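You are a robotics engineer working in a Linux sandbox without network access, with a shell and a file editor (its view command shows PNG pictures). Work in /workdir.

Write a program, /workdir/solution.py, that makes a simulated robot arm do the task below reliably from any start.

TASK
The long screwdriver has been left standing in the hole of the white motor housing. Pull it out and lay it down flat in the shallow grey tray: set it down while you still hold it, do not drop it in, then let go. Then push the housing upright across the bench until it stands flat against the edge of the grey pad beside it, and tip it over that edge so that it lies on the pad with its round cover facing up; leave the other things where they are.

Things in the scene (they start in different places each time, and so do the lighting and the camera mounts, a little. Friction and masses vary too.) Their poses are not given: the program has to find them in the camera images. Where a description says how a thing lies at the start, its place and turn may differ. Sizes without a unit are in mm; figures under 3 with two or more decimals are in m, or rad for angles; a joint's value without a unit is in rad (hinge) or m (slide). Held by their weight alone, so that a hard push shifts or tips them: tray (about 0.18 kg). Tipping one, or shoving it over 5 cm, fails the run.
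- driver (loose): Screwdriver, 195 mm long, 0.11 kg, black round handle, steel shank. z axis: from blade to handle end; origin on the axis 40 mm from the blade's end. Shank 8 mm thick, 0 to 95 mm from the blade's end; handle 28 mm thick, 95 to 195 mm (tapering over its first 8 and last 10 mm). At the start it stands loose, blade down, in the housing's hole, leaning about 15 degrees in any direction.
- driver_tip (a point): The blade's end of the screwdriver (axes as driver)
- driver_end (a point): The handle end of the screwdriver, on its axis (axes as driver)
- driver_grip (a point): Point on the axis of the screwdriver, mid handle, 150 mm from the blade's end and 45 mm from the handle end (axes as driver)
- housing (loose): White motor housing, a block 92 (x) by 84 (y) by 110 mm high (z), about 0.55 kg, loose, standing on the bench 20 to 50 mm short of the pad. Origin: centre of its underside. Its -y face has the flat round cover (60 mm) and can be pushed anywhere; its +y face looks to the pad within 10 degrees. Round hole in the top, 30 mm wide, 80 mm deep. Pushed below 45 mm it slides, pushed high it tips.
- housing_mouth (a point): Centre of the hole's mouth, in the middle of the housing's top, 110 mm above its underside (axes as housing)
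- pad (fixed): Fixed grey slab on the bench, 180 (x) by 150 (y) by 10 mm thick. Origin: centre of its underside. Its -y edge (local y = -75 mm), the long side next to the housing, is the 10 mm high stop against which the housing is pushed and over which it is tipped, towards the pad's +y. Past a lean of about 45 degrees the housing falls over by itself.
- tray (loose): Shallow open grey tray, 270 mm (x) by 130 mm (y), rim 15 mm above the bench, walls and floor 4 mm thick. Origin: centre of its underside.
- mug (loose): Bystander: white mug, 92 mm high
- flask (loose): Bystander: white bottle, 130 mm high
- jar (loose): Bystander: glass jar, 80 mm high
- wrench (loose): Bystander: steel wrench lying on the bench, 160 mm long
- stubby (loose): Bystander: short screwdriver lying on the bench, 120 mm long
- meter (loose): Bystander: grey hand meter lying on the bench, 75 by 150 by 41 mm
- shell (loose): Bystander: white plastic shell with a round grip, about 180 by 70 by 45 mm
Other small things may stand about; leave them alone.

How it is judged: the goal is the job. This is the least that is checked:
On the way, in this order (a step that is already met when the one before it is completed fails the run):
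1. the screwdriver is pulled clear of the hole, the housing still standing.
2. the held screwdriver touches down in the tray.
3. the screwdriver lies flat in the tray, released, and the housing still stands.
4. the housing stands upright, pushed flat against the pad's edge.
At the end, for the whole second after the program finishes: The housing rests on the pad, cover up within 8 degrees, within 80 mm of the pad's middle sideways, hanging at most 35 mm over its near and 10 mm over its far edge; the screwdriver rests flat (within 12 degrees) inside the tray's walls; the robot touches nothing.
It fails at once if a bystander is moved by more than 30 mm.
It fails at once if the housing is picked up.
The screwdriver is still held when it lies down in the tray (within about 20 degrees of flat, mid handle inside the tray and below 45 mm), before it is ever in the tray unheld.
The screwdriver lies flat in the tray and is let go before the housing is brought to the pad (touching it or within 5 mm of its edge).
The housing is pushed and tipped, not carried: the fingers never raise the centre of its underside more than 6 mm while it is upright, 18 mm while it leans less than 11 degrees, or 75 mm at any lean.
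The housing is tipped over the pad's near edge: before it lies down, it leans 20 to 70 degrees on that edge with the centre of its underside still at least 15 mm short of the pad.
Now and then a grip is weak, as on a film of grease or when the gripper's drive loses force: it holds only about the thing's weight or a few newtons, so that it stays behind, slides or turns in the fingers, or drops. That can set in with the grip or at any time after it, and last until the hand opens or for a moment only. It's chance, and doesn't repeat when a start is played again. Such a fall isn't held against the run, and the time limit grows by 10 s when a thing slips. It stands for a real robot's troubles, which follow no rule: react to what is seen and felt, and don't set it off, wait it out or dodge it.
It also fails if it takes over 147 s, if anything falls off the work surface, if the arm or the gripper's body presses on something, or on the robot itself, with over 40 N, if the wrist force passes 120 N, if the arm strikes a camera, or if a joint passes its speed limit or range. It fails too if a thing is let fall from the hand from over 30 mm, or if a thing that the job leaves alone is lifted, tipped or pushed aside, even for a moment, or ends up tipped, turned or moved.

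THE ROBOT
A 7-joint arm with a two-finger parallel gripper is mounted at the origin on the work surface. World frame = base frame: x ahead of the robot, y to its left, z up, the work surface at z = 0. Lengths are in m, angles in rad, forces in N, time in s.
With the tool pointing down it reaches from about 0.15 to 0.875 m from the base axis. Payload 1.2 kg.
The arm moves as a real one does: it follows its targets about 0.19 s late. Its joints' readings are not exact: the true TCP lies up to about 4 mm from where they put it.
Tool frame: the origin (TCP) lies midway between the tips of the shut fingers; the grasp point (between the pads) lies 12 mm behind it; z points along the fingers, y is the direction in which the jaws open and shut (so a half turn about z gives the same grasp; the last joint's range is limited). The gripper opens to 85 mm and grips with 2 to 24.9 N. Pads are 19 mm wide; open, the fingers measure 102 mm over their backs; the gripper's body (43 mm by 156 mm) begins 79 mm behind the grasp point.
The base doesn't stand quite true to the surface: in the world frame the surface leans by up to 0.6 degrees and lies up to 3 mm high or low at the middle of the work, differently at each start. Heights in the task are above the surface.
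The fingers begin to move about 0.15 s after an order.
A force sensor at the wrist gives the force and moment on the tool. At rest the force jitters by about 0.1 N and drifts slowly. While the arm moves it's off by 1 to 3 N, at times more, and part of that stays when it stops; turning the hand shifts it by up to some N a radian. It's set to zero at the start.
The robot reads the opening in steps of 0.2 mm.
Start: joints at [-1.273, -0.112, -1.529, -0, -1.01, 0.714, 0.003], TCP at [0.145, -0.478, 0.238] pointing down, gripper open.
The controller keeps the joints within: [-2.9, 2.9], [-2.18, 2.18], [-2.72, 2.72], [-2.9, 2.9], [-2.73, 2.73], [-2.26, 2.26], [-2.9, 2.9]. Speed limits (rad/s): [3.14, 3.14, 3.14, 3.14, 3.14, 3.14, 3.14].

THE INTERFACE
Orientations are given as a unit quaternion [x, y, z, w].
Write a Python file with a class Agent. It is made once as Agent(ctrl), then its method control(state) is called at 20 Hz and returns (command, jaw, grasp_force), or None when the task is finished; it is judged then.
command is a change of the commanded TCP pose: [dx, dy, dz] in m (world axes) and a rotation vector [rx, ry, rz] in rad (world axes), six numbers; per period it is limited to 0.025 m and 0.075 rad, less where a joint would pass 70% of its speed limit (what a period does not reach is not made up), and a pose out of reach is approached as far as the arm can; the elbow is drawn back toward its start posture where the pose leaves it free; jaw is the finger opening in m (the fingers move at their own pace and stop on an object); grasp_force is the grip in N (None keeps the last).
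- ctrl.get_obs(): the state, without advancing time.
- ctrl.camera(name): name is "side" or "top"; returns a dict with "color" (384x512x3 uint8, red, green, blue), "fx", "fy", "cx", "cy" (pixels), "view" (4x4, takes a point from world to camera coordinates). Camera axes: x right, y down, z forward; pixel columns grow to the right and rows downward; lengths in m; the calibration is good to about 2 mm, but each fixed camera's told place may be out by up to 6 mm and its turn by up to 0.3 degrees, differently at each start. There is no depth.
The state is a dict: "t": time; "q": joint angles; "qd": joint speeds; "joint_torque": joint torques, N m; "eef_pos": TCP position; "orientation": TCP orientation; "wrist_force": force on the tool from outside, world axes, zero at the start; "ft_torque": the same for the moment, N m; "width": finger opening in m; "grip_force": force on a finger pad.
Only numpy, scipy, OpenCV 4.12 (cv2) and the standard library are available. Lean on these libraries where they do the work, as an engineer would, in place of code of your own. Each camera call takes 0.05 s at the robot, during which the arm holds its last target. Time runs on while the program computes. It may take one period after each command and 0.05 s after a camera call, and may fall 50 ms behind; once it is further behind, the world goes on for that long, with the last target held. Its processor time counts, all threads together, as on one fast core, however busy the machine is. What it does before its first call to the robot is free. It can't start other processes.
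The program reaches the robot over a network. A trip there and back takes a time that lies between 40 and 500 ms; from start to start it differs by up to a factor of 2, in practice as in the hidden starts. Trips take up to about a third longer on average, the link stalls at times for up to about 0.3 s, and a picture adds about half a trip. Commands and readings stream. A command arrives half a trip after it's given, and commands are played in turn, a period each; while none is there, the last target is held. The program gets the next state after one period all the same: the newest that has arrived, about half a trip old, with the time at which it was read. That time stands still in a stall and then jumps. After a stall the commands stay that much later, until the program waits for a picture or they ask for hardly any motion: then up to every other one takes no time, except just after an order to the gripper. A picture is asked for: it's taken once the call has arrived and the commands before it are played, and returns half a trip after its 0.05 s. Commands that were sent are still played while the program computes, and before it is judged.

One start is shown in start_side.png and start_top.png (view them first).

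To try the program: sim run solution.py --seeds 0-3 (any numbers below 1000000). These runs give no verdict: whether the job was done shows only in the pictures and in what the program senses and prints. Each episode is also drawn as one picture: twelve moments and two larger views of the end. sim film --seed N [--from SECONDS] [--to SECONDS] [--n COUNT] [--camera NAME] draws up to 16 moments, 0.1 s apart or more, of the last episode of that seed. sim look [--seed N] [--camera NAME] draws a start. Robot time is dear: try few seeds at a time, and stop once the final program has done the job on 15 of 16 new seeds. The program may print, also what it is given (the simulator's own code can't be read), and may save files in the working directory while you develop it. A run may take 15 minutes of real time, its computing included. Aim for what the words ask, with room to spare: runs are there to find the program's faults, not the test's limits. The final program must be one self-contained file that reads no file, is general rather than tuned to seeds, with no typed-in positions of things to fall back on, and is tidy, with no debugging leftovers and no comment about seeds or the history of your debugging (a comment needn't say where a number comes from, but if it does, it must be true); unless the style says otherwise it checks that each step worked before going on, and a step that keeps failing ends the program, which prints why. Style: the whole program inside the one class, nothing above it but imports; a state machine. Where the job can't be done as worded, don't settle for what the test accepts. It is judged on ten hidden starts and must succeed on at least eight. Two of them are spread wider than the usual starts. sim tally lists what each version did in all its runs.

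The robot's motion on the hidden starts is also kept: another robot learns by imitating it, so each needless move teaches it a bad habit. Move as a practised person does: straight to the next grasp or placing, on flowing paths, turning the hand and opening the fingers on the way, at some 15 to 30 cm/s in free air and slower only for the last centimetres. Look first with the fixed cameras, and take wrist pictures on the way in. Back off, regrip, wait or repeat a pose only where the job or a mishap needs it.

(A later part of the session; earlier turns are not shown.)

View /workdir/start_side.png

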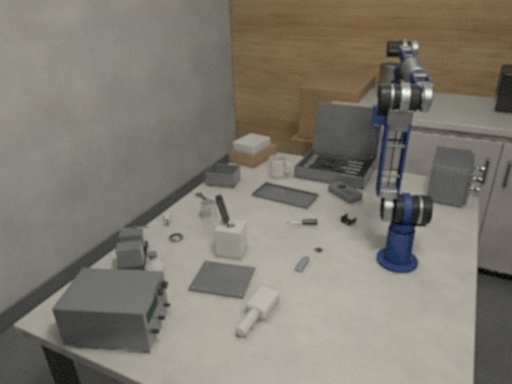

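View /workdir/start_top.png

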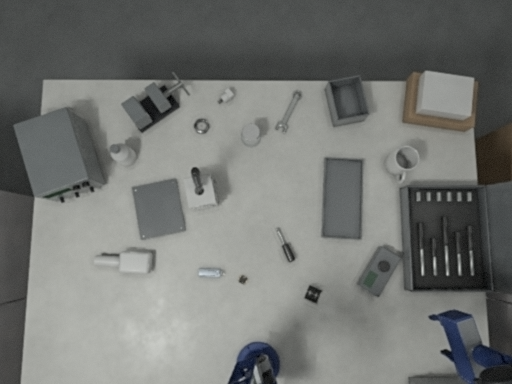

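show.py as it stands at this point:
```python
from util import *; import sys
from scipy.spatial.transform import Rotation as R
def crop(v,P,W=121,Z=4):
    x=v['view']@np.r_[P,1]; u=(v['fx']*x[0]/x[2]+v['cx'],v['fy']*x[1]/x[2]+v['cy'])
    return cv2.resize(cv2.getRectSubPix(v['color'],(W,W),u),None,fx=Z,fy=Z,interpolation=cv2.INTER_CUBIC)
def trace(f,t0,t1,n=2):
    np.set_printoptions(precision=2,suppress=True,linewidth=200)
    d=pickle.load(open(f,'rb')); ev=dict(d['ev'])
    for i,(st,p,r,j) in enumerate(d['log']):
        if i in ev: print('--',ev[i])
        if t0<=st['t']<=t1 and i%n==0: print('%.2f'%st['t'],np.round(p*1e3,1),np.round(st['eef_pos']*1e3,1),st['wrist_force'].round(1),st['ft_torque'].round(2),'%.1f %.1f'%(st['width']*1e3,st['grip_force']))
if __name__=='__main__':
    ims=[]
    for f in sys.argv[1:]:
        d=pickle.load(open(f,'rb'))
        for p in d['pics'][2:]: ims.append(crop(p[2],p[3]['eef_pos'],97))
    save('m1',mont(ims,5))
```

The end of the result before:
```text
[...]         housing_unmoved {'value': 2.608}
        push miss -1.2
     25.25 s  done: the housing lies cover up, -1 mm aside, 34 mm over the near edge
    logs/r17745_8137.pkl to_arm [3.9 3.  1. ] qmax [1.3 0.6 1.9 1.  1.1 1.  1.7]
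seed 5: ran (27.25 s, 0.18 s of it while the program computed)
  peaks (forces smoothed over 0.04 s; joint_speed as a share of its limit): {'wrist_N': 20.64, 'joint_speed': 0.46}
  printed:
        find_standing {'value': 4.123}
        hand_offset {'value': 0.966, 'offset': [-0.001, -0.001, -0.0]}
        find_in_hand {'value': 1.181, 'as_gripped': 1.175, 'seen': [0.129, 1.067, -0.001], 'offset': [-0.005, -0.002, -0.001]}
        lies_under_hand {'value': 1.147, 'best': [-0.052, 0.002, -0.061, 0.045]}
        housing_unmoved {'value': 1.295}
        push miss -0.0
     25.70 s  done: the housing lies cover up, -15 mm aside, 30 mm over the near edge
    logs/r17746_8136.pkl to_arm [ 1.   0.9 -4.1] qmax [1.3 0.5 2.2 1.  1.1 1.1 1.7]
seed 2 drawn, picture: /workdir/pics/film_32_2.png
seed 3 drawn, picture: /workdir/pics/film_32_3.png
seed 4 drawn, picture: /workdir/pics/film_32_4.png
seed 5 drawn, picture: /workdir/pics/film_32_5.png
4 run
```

View /workdir/pics/film_32_2.png

```bash
cd /workdir; python3 show.py logs/r17744*.pkl logs/r17745* logs/r17746*; cp pics/m1.png pics/m2.png;  python3 show.py logs/r17809*; python3 -c "
from show import *
trace('logs/r17745_8137.pkl',13,27); trace('logs/r17809_8132.pkl',13,16)"
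```

View /workdir/pics/m2.png

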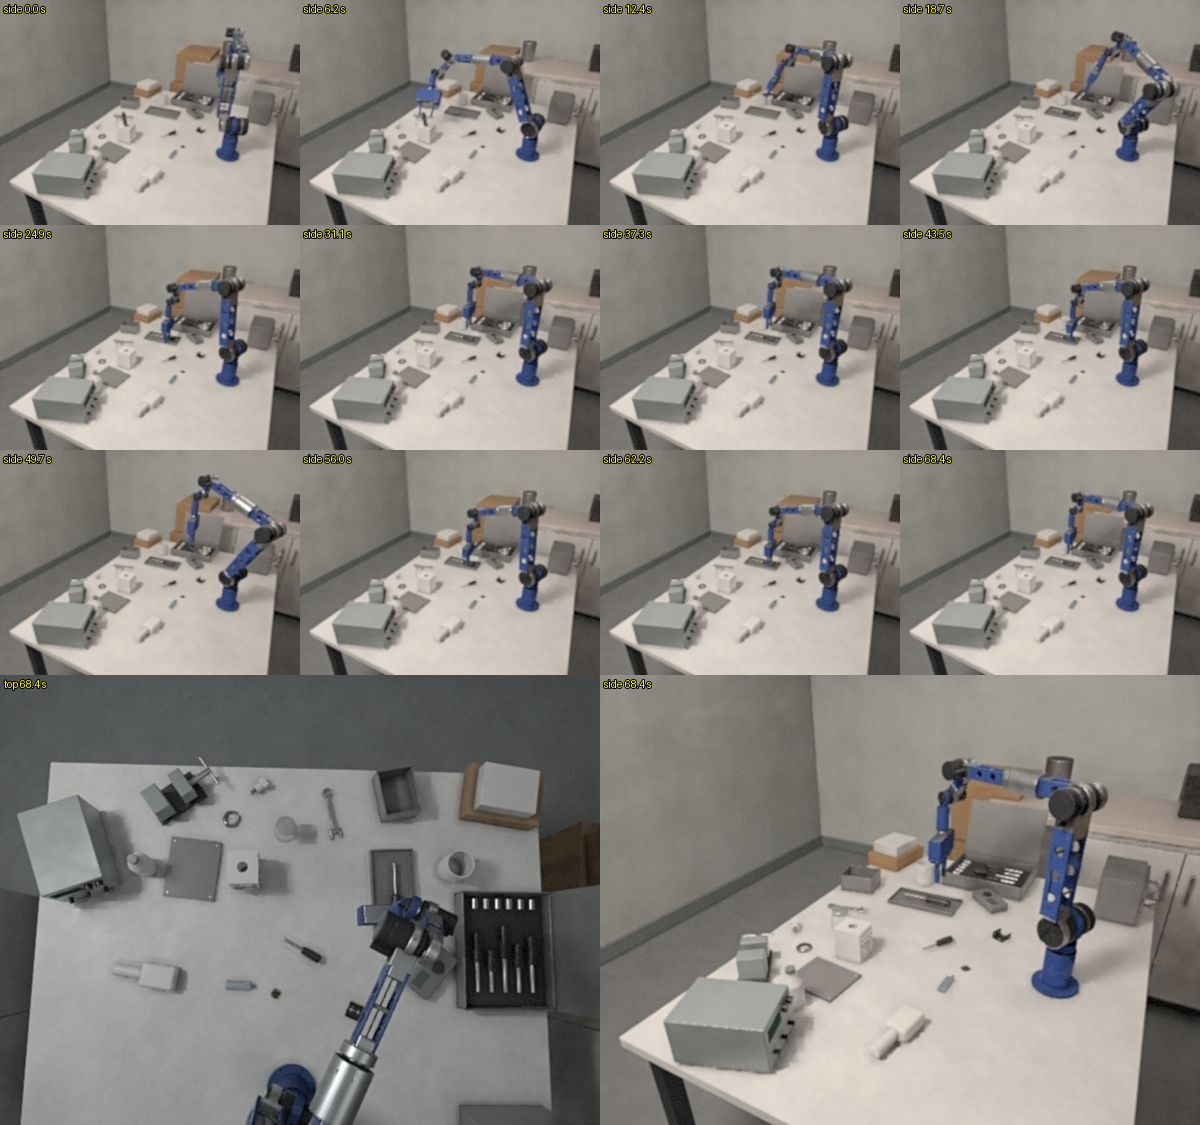

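```text
-- grasp_standing
-- carry
-- lay
13.03 [ 602.4 -158.8  100.2] [ 602.3 -158.5  150. ] [ 2.6 -0.6 -0.8] [-0.02  0.21 -0.03] 27.3 24.8
13.13 [ 602.5 -159.    80.2] [ 602.3 -158.5  150. ] [ 2.5 -1.  -0.9] [-0.05  0.21 -0.04] 27.3 24.8
13.23 [ 602.5 -159.1   60.2] [ 602.3 -158.5  150. ] [ 2.6 -0.6 -0.8] [-0.03  0.2  -0.01] 27.3 24.8
13.32 [ 602.6 -159.2   42. ] [ 602.3 -158.6  149.4] [ 2.4 -0.7 -0.3] [-0.03  0.19 -0.04] 27.3 24.8
13.43 [ 602.6 -159.3   29.5] [ 602.5 -158.8  145.1] [ 2.7 -0.2 -0.6] [-0.03  0.19 -0.04] 27.3 24.8
13.53 [ 602.6 -159.3   24.3] [ 602.8 -158.8  135.1] [ 2.6 -1.  -0.7] [-0.03  0.19 -0.05] 27.3 24.8
13.63 [ 602.6 -159.3   23.5] [ 602.7 -158.4  119.1] [ 2.3 -0.3 -0.8] [-0.04  0.21 -0.04] 27.3 24.8
13.72 [ 602.6 -159.3   21.9] [ 602.5 -158.1  103.5] [ 2.2 -0.9 -0.9] [-0.02  0.2  -0.02] 27.3 24.8
13.83 [ 602.6 -159.3   20.3] [ 602.6 -158.2   80.7] [ 2.9 -0.9 -0.7] [-0.02  0.19 -0.04] 27.3 24.8
13.93 [ 602.6 -159.3   18.7] [ 602.2 -158.3   63.4] [ 2.4 -1.  -1. ] [-0.04  0.23 -0.05] 27.3 24.8
14.03 [ 602.6 -159.3   17.1] [ 602.5 -158.7   46.1] [ 2.5 -0.8 -0.9] [-0.05  0.2  -0.05] 27.3 24.8
14.12 [ 602.6 -159.3   15.5] [ 602.1 -158.8   34.6] [ 2.7 -0.1 -1.7] [-0.03  0.24 -0.04] 27.3 24.8
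14.22 [ 602.6 -159.3   13.9] [ 602.1 -159.    27.5] [ 2.7 -0.9 -1.4] [-0.04  0.22 -0.04] 27.3 24.8
14.33 [ 602.6 -159.3   12.3] [ 602.8 -159.4   24.7] [ 2.4 -1.  -1.4] [-0.03  0.21 -0.06] 27.3 24.8
14.42 [ 602.6 -159.3   10.7] [ 603.  -159.5   23.3] [ 2.8 -0.8 -0.9] [-0.03  0.21 -0.05] 27.3 24.8
14.52 [ 602.6 -159.3    9.1] [ 603.  -159.5   21.5] [ 2.5 -1.  -0.5] [-0.03  0.2  -0.04] 27.3 24.8
14.63 [ 602.6 -159.3    7.5] [ 602.8 -159.4   19.4] [ 2.6 -0.7 -0.4] [-0.03  0.21 -0.05] 27.3 24.8
14.73 [ 602.6 -159.3    5.9] [ 602.7 -159.3   17.7] [ 2.6 -0.7 -1. ] [-0.02  0.21 -0.05] 27.3 24.8
14.83 [ 602.6 -159.3    4.3] [ 603.  -159.4   16.2] [ 2.4 -1.1 -0.2] [-0.02  0.13 -0.04] 27.3 24.8
14.93 [ 602.6 -159.3    2.7] [ 603.4 -159.6   15. ] [ 2.4 -0.9  0.1] [-0.01  0.04 -0.04] 27.3 24.8
15.03 [ 602.6 -159.3    1.1] [ 604.  -159.7   14.1] [ 1.8 -0.7  2.4] [ 0.01 -0.04 -0.02] 27.3 24.8
15.13 [ 602.6 -159.3    8.1] [ 605.1 -160.1   13.9] [ 1.4 -0.8  5.1] [ 0.06 -0.12 -0.02] 27.3 24.8
15.22 [ 602.6 -159.3   13. ] [ 606.4 -160.1   13.8] [ 0.5 -1.   7.4] [ 0.04 -0.19 -0.02] 27.3 24.8
-- release
15.33 [ 602.6 -159.3   13. ] [ 607.9 -160.1   13.6] [ 0.7 -1.3  8.8] [ 0.05 -0.25 -0.04] 27.3 24.8
15.43 [ 602.6 -159.3   13. ] [ 609.  -160.3   13.4] [-0.3 -0.3 11.1] [ 0.13 -0.35  0.02] 27.3 24.8
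15.53 [ 602.6 -159.3   13. ] [ 610.3 -160.7   13.2] [-1.  -0.4 12.8] [ 0.2  -0.4   0.06] 27.3 25.1
-- push
16.42 [ 602.6 -159.3   13.8] [ 605.2 -154.7   12.9] [2.5 0.6 5.9] [ 0.14 -0.31  0.07] 51.9 2.8
16.52 [ 602.6 -159.3   18.8] [ 605.2 -154.7   12.9] [2.6 0.4 5.7] [ 0.13 -0.33  0.08] 51.9 2.8
16.61 [ 602.6 -159.2   29.9] [ 605.2 -154.7   12.9] [2.7 0.6 5.8] [ 0.14 -0.31  0.07] 51.9 2.8
16.71 [ 602.8 -157.4   45.2] [ 605.2 -154.7   12.9] [2.8 0.7 6. ] [ 0.15 -0.32  0.08] 51.9 2.8
16.81 [ 603.4 -151.    62. ] [ 605.2 -154.7   12.9] [2.5 0.3 5.9] [ 0.15 -0.31  0.09] 51.9 2.8
16.91 [ 604.6 -139.5   79.5] [ 605.2 -154.7   12.9] [2.7 0.4 5.9] [ 0.13 -0.32  0.09] 51.9 2.8
17.01 [ 606.  -125.5   97.3] [ 605.2 -154.7   12.9] [2.9 0.5 5.4] [ 0.14 -0.31  0.09] 51.9 2.5
17.12 [ 607.4 -111.3  115.1] [ 604.3 -155.2   13.2] [ 3.3 -1.   1.8] [-0.01 -0.21  0.  ] 52.1 0.8
17.20 [608.9 -96.5 131.8] [ 598.4 -155.6   13.3] [ 2.4 -1.2  0.3] [-0.09  0.14 -0.06] 52.1 0.0
17.31 [610.7 -79.5 143.8] [ 596.4 -158.1   21.9] [ 2.1 -0.6 -0.1] [-0.02  0.13 -0.03] 52.1 0.0
17.42 [613.1 -59.4 149.1] [ 598.8 -159.6   39.6] [ 3.  -1.6  0.4] [-0.04  0.07 -0.05] 52.1 0.0
17.52 [615.8 -37.1 150. ] [ 599.6 -153.8   56. ] [ 2.  -0.8  0.1] [-0.04  0.11 -0.06] 52.1 0.0
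17.62 [618.6 -14.4 150. ] [ 601.  -143.7   73.2] [ 2.5 -2.   0.3] [-0.03  0.09 -0.03] 52.1 0.0
17.72 [621.4   8.3 150. ] [ 603.  -131.4   91.1] [ 3.2 -0.7  0. ] [-0.02  0.07 -0.04] 52.1 0.0
17.81 [624.2  30.9 150. ] [ 604.7 -119.8  107.6] [ 2.2 -1.6  1.2] [-0.03  0.06 -0.03] 52.1 0.0
17.92 [626.9  53.6 150. ] [ 606.7 -104.9  125.6] [ 1.5 -0.9 -0.1] [-0.02  0.06 -0.03] 52.1 0.0
18.02 [629.7  76.3 150. ] [608.9 -89.  138.5] [ 2.  -0.8  0.3] [-0.06  0.05 -0.02] 52.1 0.0
18.10 [632.4  98.2 149.2] [610.9 -73.4 145.2] [ 1.5 -1.9  0.5] [-0.05  0.05 -0.04] 52.1 0.0
18.22 [634.2 115.9 143.9] [613.9 -48.4 149.2] [ 1.5 -1.8 -0.9] [-0.06  0.04 -0.02] 52.1 0.0
18.32 [634.8 126.6 131.3] [616.7 -25.2 150.2] [ 0.4 -1.6 -1.2] [-0.07  0.03 -0.01] 52.1 0.0
18.42 [634.4 132.2 113.3] [619.4  -2.4 150.5] [ 0.2 -1.8  0.1] [-0.05  0.01 -0.  ] 52.1 0.0
18.51 [633.8 136.4  93.8] [622.   18.1 150.4] [ 1.2 -0.8 -0. ] [-0.05  0.01 -0.01] 52.1 0.0
18.62 [633.2 140.2  75.2] [625.   43.7 150.4] [ 0.3 -0.1 -0.4] [-0.07  0.   -0.01] 52.1 0.0
18.72 [632.8 142.9  60.2] [627.6  66.7 150.3] [ 0.2 -0.5 -0.4] [-0.08 -0.02  0.01] 52.1 0.0
18.82 [632.6 144.1  50.3] [631.   89.8 148.8] [-0.  -0.5 -1.5] [-0.08  0.01 -0.  ] 52.1 0.0
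18.92 [632.5 144.5  43.8] [633.8 106.2 144.4] [-0.1 -0.  -0. ] [-0.07 -0.02 -0.01] 52.1 0.0
19.01 [632.4 145.6  39.1] [634.6 118.1 136.7] [0.1 0.2 0.2] [-0.08 -0.01  0.02] 52.1 0.0
19.12 [631.9 148.5  36.7] [637.4 127.3 122.1] [-0.4 -0.1 -0.5] [-0.08 -0.03  0.  ] 52.1 0.0
19.22 [631.2 152.9  36. ] [635.9 133.3 102.6] [-0.4 -0.2  0.1] [-0.1  -0.03  0.01] 52.1 0.0
19.31 [630.5 157.8  36. ] [634.5 137.5  84.5] [ 0.4 -0.6 -0.4] [-0.11 -0.03  0.  ] 52.1 0.0
19.41 [629.7 162.8  36. ] [633.2 140.9  67.8] [-0.5 -0.  -0.4] [-0.12 -0.01  0.01] 52.1 0.0
19.52 [628.9 167.7  36. ] [632.7 143.   54.9] [ 0.1  0.2 -0.4] [-0.12 -0.02  0.01] 52.1 0.0
19.62 [628.2 172.6  36. ] [632.7 144.   47. ] [ 0.1  0.3 -0.2] [-0.11 -0.02  0.02] 52.1 0.0
19.72 [627.5 176.8  36. ] [632.6 144.9  41.6] [-0.6 -0.1 -0.2] [-0.12 -0.02 -0.01] 52.1 0.0
19.81 [627.1 179.4  36. ] [632.6 145.8  38.6] [-0.4  0.4 -0.2] [-0.1  -0.01  0.  ] 52.1 0.0
19.92 [627.  180.2  36. ] [632.6 148.   36.9] [ 0.  -0.3  0.3] [-0.12 -0.02 -0.02] 52.1 0.0
20.02 [627.  180.2  36. ] [631.3 153.8  36.4] [ 0.5 -2.2  0.1] [-0.47  0.03  0.1 ] 52.1 1.0
20.10 [626.7 181.8  36. ] [629.2 158.2  36.2] [-0.4 -1.   0.6] [-0.27  0.06  0.07] 52.1 0.5
20.21 [626.5 183.4  36. ] [628.3 164.3  35.7] [-0.3 -1.2  1.1] [-0.29  0.09  0.08] 52.1 0.6
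20.32 [626.2 185.   36. ] [628.  170.3  35.5] [-0.1 -1.9  1.1] [-0.35  0.03  0.01] 52.1 0.7
20.42 [626.  186.5  36. ] [628.1 175.   35.5] [ 0.  -1.2  0.6] [-0.3  -0.01  0.01] 52.1 0.7
20.51 [625.7 188.1  36. ] [627.9 178.   35.5] [-0.  -1.1  1. ] [-0.28 -0.   -0.  ] 52.1 0.7
20.62 [625.5 189.7  36. ] [627.8 179.6  35.4] [ 0.1 -1.6  0.9] [-0.28 -0.01  0.02] 52.1 0.7
20.71 [625.2 191.3  36. ] [627.8 180.2  35.4] [-0.2 -1.9  1.4] [-0.33 -0.01  0.01] 52.1 0.8
20.82 [625.  192.9  36. ] [627.7 181.3  35.4] [ 0.1 -1.7  0.8] [-0.32 -0.07 -0.02] 52.1 0.7
20.91 [624.7 194.4  36. ] [627.3 182.6  35.4] [ 0.2 -1.7  1. ] [-0.31 -0.08 -0.03] 52.1 0.7
21.00 [624.5 196.   36. ] [626.9 184.1  35.4] [ 0.2 -1.4  0.8] [-0.3  -0.1  -0.02] 52.1 0.7
21.09 [624.2 197.6  36. ] [626.9 184.7  35.4] [ 0.6 -3.5  1.4] [-0.62 -0.15 -0.01] 52.1 1.7
21.21 [624.  199.2  36. ] [627.2 185.1  35.4] [ 1.2 -5.6  2.3] [-0.96 -0.2   0.05] 52.1 2.8
-- tip
21.31 [624.3 197.6  35.9] [627.2 185.2  35.4] [ 1.5 -7.   3.4] [-1.18 -0.21  0.09] 52.1 3.5
21.41 [625.8 190.7  35.7] [627.2 185.2  35.4] [ 1.3 -8.1  3.6] [-1.4  -0.21  0.13] 52.1 4.1
21.52 [627.6 181.6  36. ] [627.3 185.3  35.4] [ 1.5 -9.5  4.2] [-1.62 -0.2   0.18] 52.1 4.8
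21.62 [628.5 176.6  40.6] [627.4 185.4  35.4] [  1.6 -10.7   4.6] [-1.82 -0.19  0.23] 52.1 5.5
21.72 [628.7 175.3  51.5] [627.4 185.5  35.4] [  1.6 -11.9   5. ] [-2.05 -0.2   0.3 ] 52.1 6.1
21.80 [628.7 175.2  65.3] [627.4 185.5  35.4] [  1.8 -13.    5.9] [-2.21 -0.18  0.33] 52.1 6.7
21.91 [628.7 175.6  78.7] [627.4 185.6  35.4] [  1.6 -14.    6. ] [-2.33 -0.16  0.37] 52.1 7.0
22.02 [628.3 178.3  87.9] [627.4 185.5  35.4] [  2.  -12.1   5.4] [-2.14 -0.15  0.34] 52.1 6.4
22.12 [627.4 184.   92.2] [627.5 185.2  35.5] [ 1.1 -5.3  1. ] [-1.04 -0.2   0.16] 52.1 2.8
22.19 [626.4 190.3  96.2] [627.2 184.8  35.8] [ 1.5 -0.7 -1.1] [-0.34 -0.24 -0.01] 52.1 0.6
22.32 [625.4 196.4 101.2] [622.7 182.   36.4] [-0.2 -0.  -0.8] [-0.12 -0.    0.  ] 52.1 0.0
22.41 [624.4 202.7 106. ] [623.8 179.7  44. ] [ 0.2  0.5 -0.7] [-0.11 -0.02 -0.  ] 52.1 0.0
22.50 [623.4 209.3 110.3] [626.  178.3  56.5] [ 0.3  0.3 -0.5] [-0.11 -0.03  0.  ] 52.1 0.0
22.62 [622.3 216.2 114.2] [627.8 177.8  73. ] [ 0.2  0.5 -0.1] [-0.12 -0.02  0.  ] 52.1 0.0
22.71 [621.2 223.4 117.6] [628.6 178.4  82.9] [ 0.2 -0.7  0.4] [-0.12 -0.02 -0.01] 52.1 0.0
22.81 [620.1 230.7 120.4] [627.9 182.   89.4] [-0.8 -0.   0.2] [-0.11 -0.01  0.  ] 52.1 0.0
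22.92 [618.9 238.3 122.8] [627.  186.4  93.6] [ 0.8 -2.3 -1.7] [-0.53 -0.19  0.05] 52.1 1.0
23.01 [617.7 246.  124.6] [626.2 191.2  98. ] [ 0.4 -2.3 -0.6] [-0.58 -0.15  0.08] 52.1 1.3
23.10 [616.5 253.8 125.9] [625.3 197.2 103. ] [ 0.1 -2.4 -0.2] [-0.55 -0.08  0.09] 52.1 1.3
23.21 [615.2 261.6 126.6] [624.  205.1 108.4] [ 0.3 -1.9  0.7] [-0.53 -0.06  0.07] 52.1 1.3
23.32 [614.  269.5 126.8] [622.5 213.5 113.3] [ 0.7 -2.2  0.9] [-0.42 -0.05  0.07] 52.1 1.2
23.42 [612.8 277.4 126.4] [621.2 221.3 116.9] [ 0.3 -1.4  1. ] [-0.38 -0.03  0.04] 52.1 1.1
23.52 [611.5 285.2 125.5] [619.9 229.1 119.9] [ 0.4 -1.4  1.3] [-0.29 -0.02  0.04] 52.1 1.0
23.62 [610.3 293.  124. ] [618.5 237.  122.1] [ 0.2 -1.   0.4] [-0.19 -0.03  0.01] 52.1 0.7
23.72 [609.3 299.9 123.8] [617.2 244.9 123.9] [ 0.3 -0.6  0.2] [-0.17 -0.03  0.01] 52.1 0.2
23.81 [608.6 303.8 130.5] [615.6 252.2 125.6] [-0.  -0.7 -0.1] [-0.12 -0.02  0.  ] 52.1 0.0
23.91 [608.5 304.7 144.2] [614.2 259.8 127.5] [ 0.3 -0.1 -0.3] [-0.11 -0.01  0.  ] 52.1 0.0
24.02 [608.5 304.7 156.1] [613.3 268.  128.2] [ 0.2  0.2 -0.1] [-0.11 -0.01 -0.  ] 52.1 0.0
24.12 [608.5 304.7 160.6] [612.4 275.6 127.4] [ 0.1 -0.2 -0.1] [-0.11 -0.02  0.01] 52.1 0.0
24.20 [608.5 304.7 160.9] [611.6 281.8 126.4] [ 0.   0.  -0.5] [-0.12  0.01  0.  ] 52.1 0.0
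24.32 [608.5 304.7 160.9] [610.3 290.5 124.6] [ 0.   0.1 -0.1] [-0.12 -0.02  0.  ] 52.1 0.0
24.42 [608.5 304.7 160.9] [608.8 297.8 124.5] [-0.2  0.  -0.9] [-0.11 -0.03  0.01] 52.1 0.0
-- done: the housing lies cover up, -1 mm aside, 34 mm over the near edge
-- grasp_standing
-- carry
-- lay
13.03 [ 539.9 -312.2   21.1] [ 539.1 -313.4   71.6] [-0.6  1.8 -0.7] [-0.01  0.26  0.01] 27.2 24.9
13.13 [ 539.9 -312.2   19.5] [ 538.8 -313.7   53. ] [-0.6  2.  -0.6] [-0.02  0.29  0.02] 27.2 24.9
13.23 [ 539.9 -312.2   17.9] [ 538.4 -313.7   37.9] [-0.5  1.9 -1.1] [-0.01  0.28  0.  ] 27.2 24.9
13.33 [ 539.9 -312.2   16.3] [ 538.3 -313.9   29. ] [-0.7  1.8 -1.1] [-0.01  0.28  0.01] 27.2 24.9
13.43 [ 539.9 -312.2   14.7] [ 538.7 -314.4   25.4] [-0.8  1.6 -0.8] [-0.    0.26  0.01] 27.2 24.9
13.53 [ 539.9 -312.2   13.1] [ 539.1 -314.7   23.7] [-0.6  1.7 -0.4] [-0.    0.26  0.  ] 27.2 24.9
13.63 [ 539.9 -312.2   11.5] [ 539.  -314.7   21.8] [-0.3  1.5 -0.3] [ 0.01  0.28 -0.01] 27.2 24.9
13.73 [ 539.9 -312.2    9.9] [ 539.  -314.6   20. ] [-0.5  1.9 -0.5] [0.01 0.27 0.  ] 27.2 24.9
13.82 [ 539.9 -312.2    8.3] [ 538.9 -314.5   18.5] [-0.4  1.5 -0.4] [-0.    0.25 -0.01] 27.2 24.9
13.93 [ 539.9 -312.2    6.7] [ 538.8 -314.5   16.5] [-0.2  1.6 -0.8] [-0.01  0.26  0.  ] 27.2 24.9
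14.03 [ 539.9 -312.2    5.1] [ 538.7 -314.4   14.9] [-0.7  1.7 -0.7] [-0.01  0.26  0.01] 27.2 24.9
14.13 [ 539.9 -312.2    3.5] [ 538.7 -314.4   13.1] [-0.4  1.7 -0.5] [ 0.01  0.27 -0.  ] 27.2 24.9
14.23 [ 539.9 -312.2    1.9] [ 538.7 -314.4   11.5] [-0.6  1.8 -0.4] [ 0.    0.27 -0.01] 27.2 24.9
14.33 [ 539.9 -312.2    0.3] [ 538.7 -314.4    9.9] [-0.5  2.2 -0.4] [-0.02  0.25  0.  ] 27.2 24.9
14.43 [ 539.9 -312.2   -1.3] [ 538.7 -314.4    8.4] [-0.4  1.6 -0.5] [ 0.    0.27 -0.  ] 27.2 24.9
14.53 [ 539.9 -312.2   -2.9] [ 538.9 -314.5    7.3] [-1.9  2.3  2.2] [0.1  0.23 0.05] 27.2 26.2
14.63 [ 539.9 -312.2   -1.7] [ 540.  -315.2    7.2] [-1.9  2.5  5.2] [0.17 0.12 0.08] 27.2 27.5
14.72 [ 539.9 -312.2    5.7] [ 540.9 -315.7    7.1] [-2.5  2.7  8.1] [0.27 0.06 0.11] 27.2 29.0
-- release
14.82 [ 539.9 -312.2    6.2] [ 542.  -316.2    7. ] [-3.3  2.6  9.3] [0.26 0.03 0.12] 27.2 29.8
14.93 [ 539.9 -312.2    6.2] [ 543.4 -316.8    7. ] [-3.3  3.4 11.9] [ 0.39 -0.11  0.19] 27.2 31.2
15.03 [ 539.9 -312.2    6.2] [ 544.5 -317.4    6.9] [-3.9  3.  14.5] [ 0.41 -0.13  0.2 ] 27.2 32.3
15.13 [ 539.9 -312.2    6.3] [ 545.2 -317.8    6.9] [-4.1  3.2 15.1] [ 0.41 -0.2   0.22] 27.2 32.5
15.83 [ 539.9 -312.2    7.8] [ 539.  -320.7    7.2] [0.2 0.4 5.9] [-0.08 -0.28 -0.13] 51.9 2.7
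15.93 [ 539.9 -312.2   13.2] [ 539.  -320.5    7.2] [-0.  -0.1  5.6] [-0.15 -0.26 -0.14] 51.9 2.5
-- reassess
-- grasp_fallen
-- reassess
-- grasp_fallen
-- reassess
-- grasp_fallen
-- reassess
-- grasp_fallen
-- reassess
-- grasp_fallen
-- giving up: 'reassess' was needed more than 5 times
```

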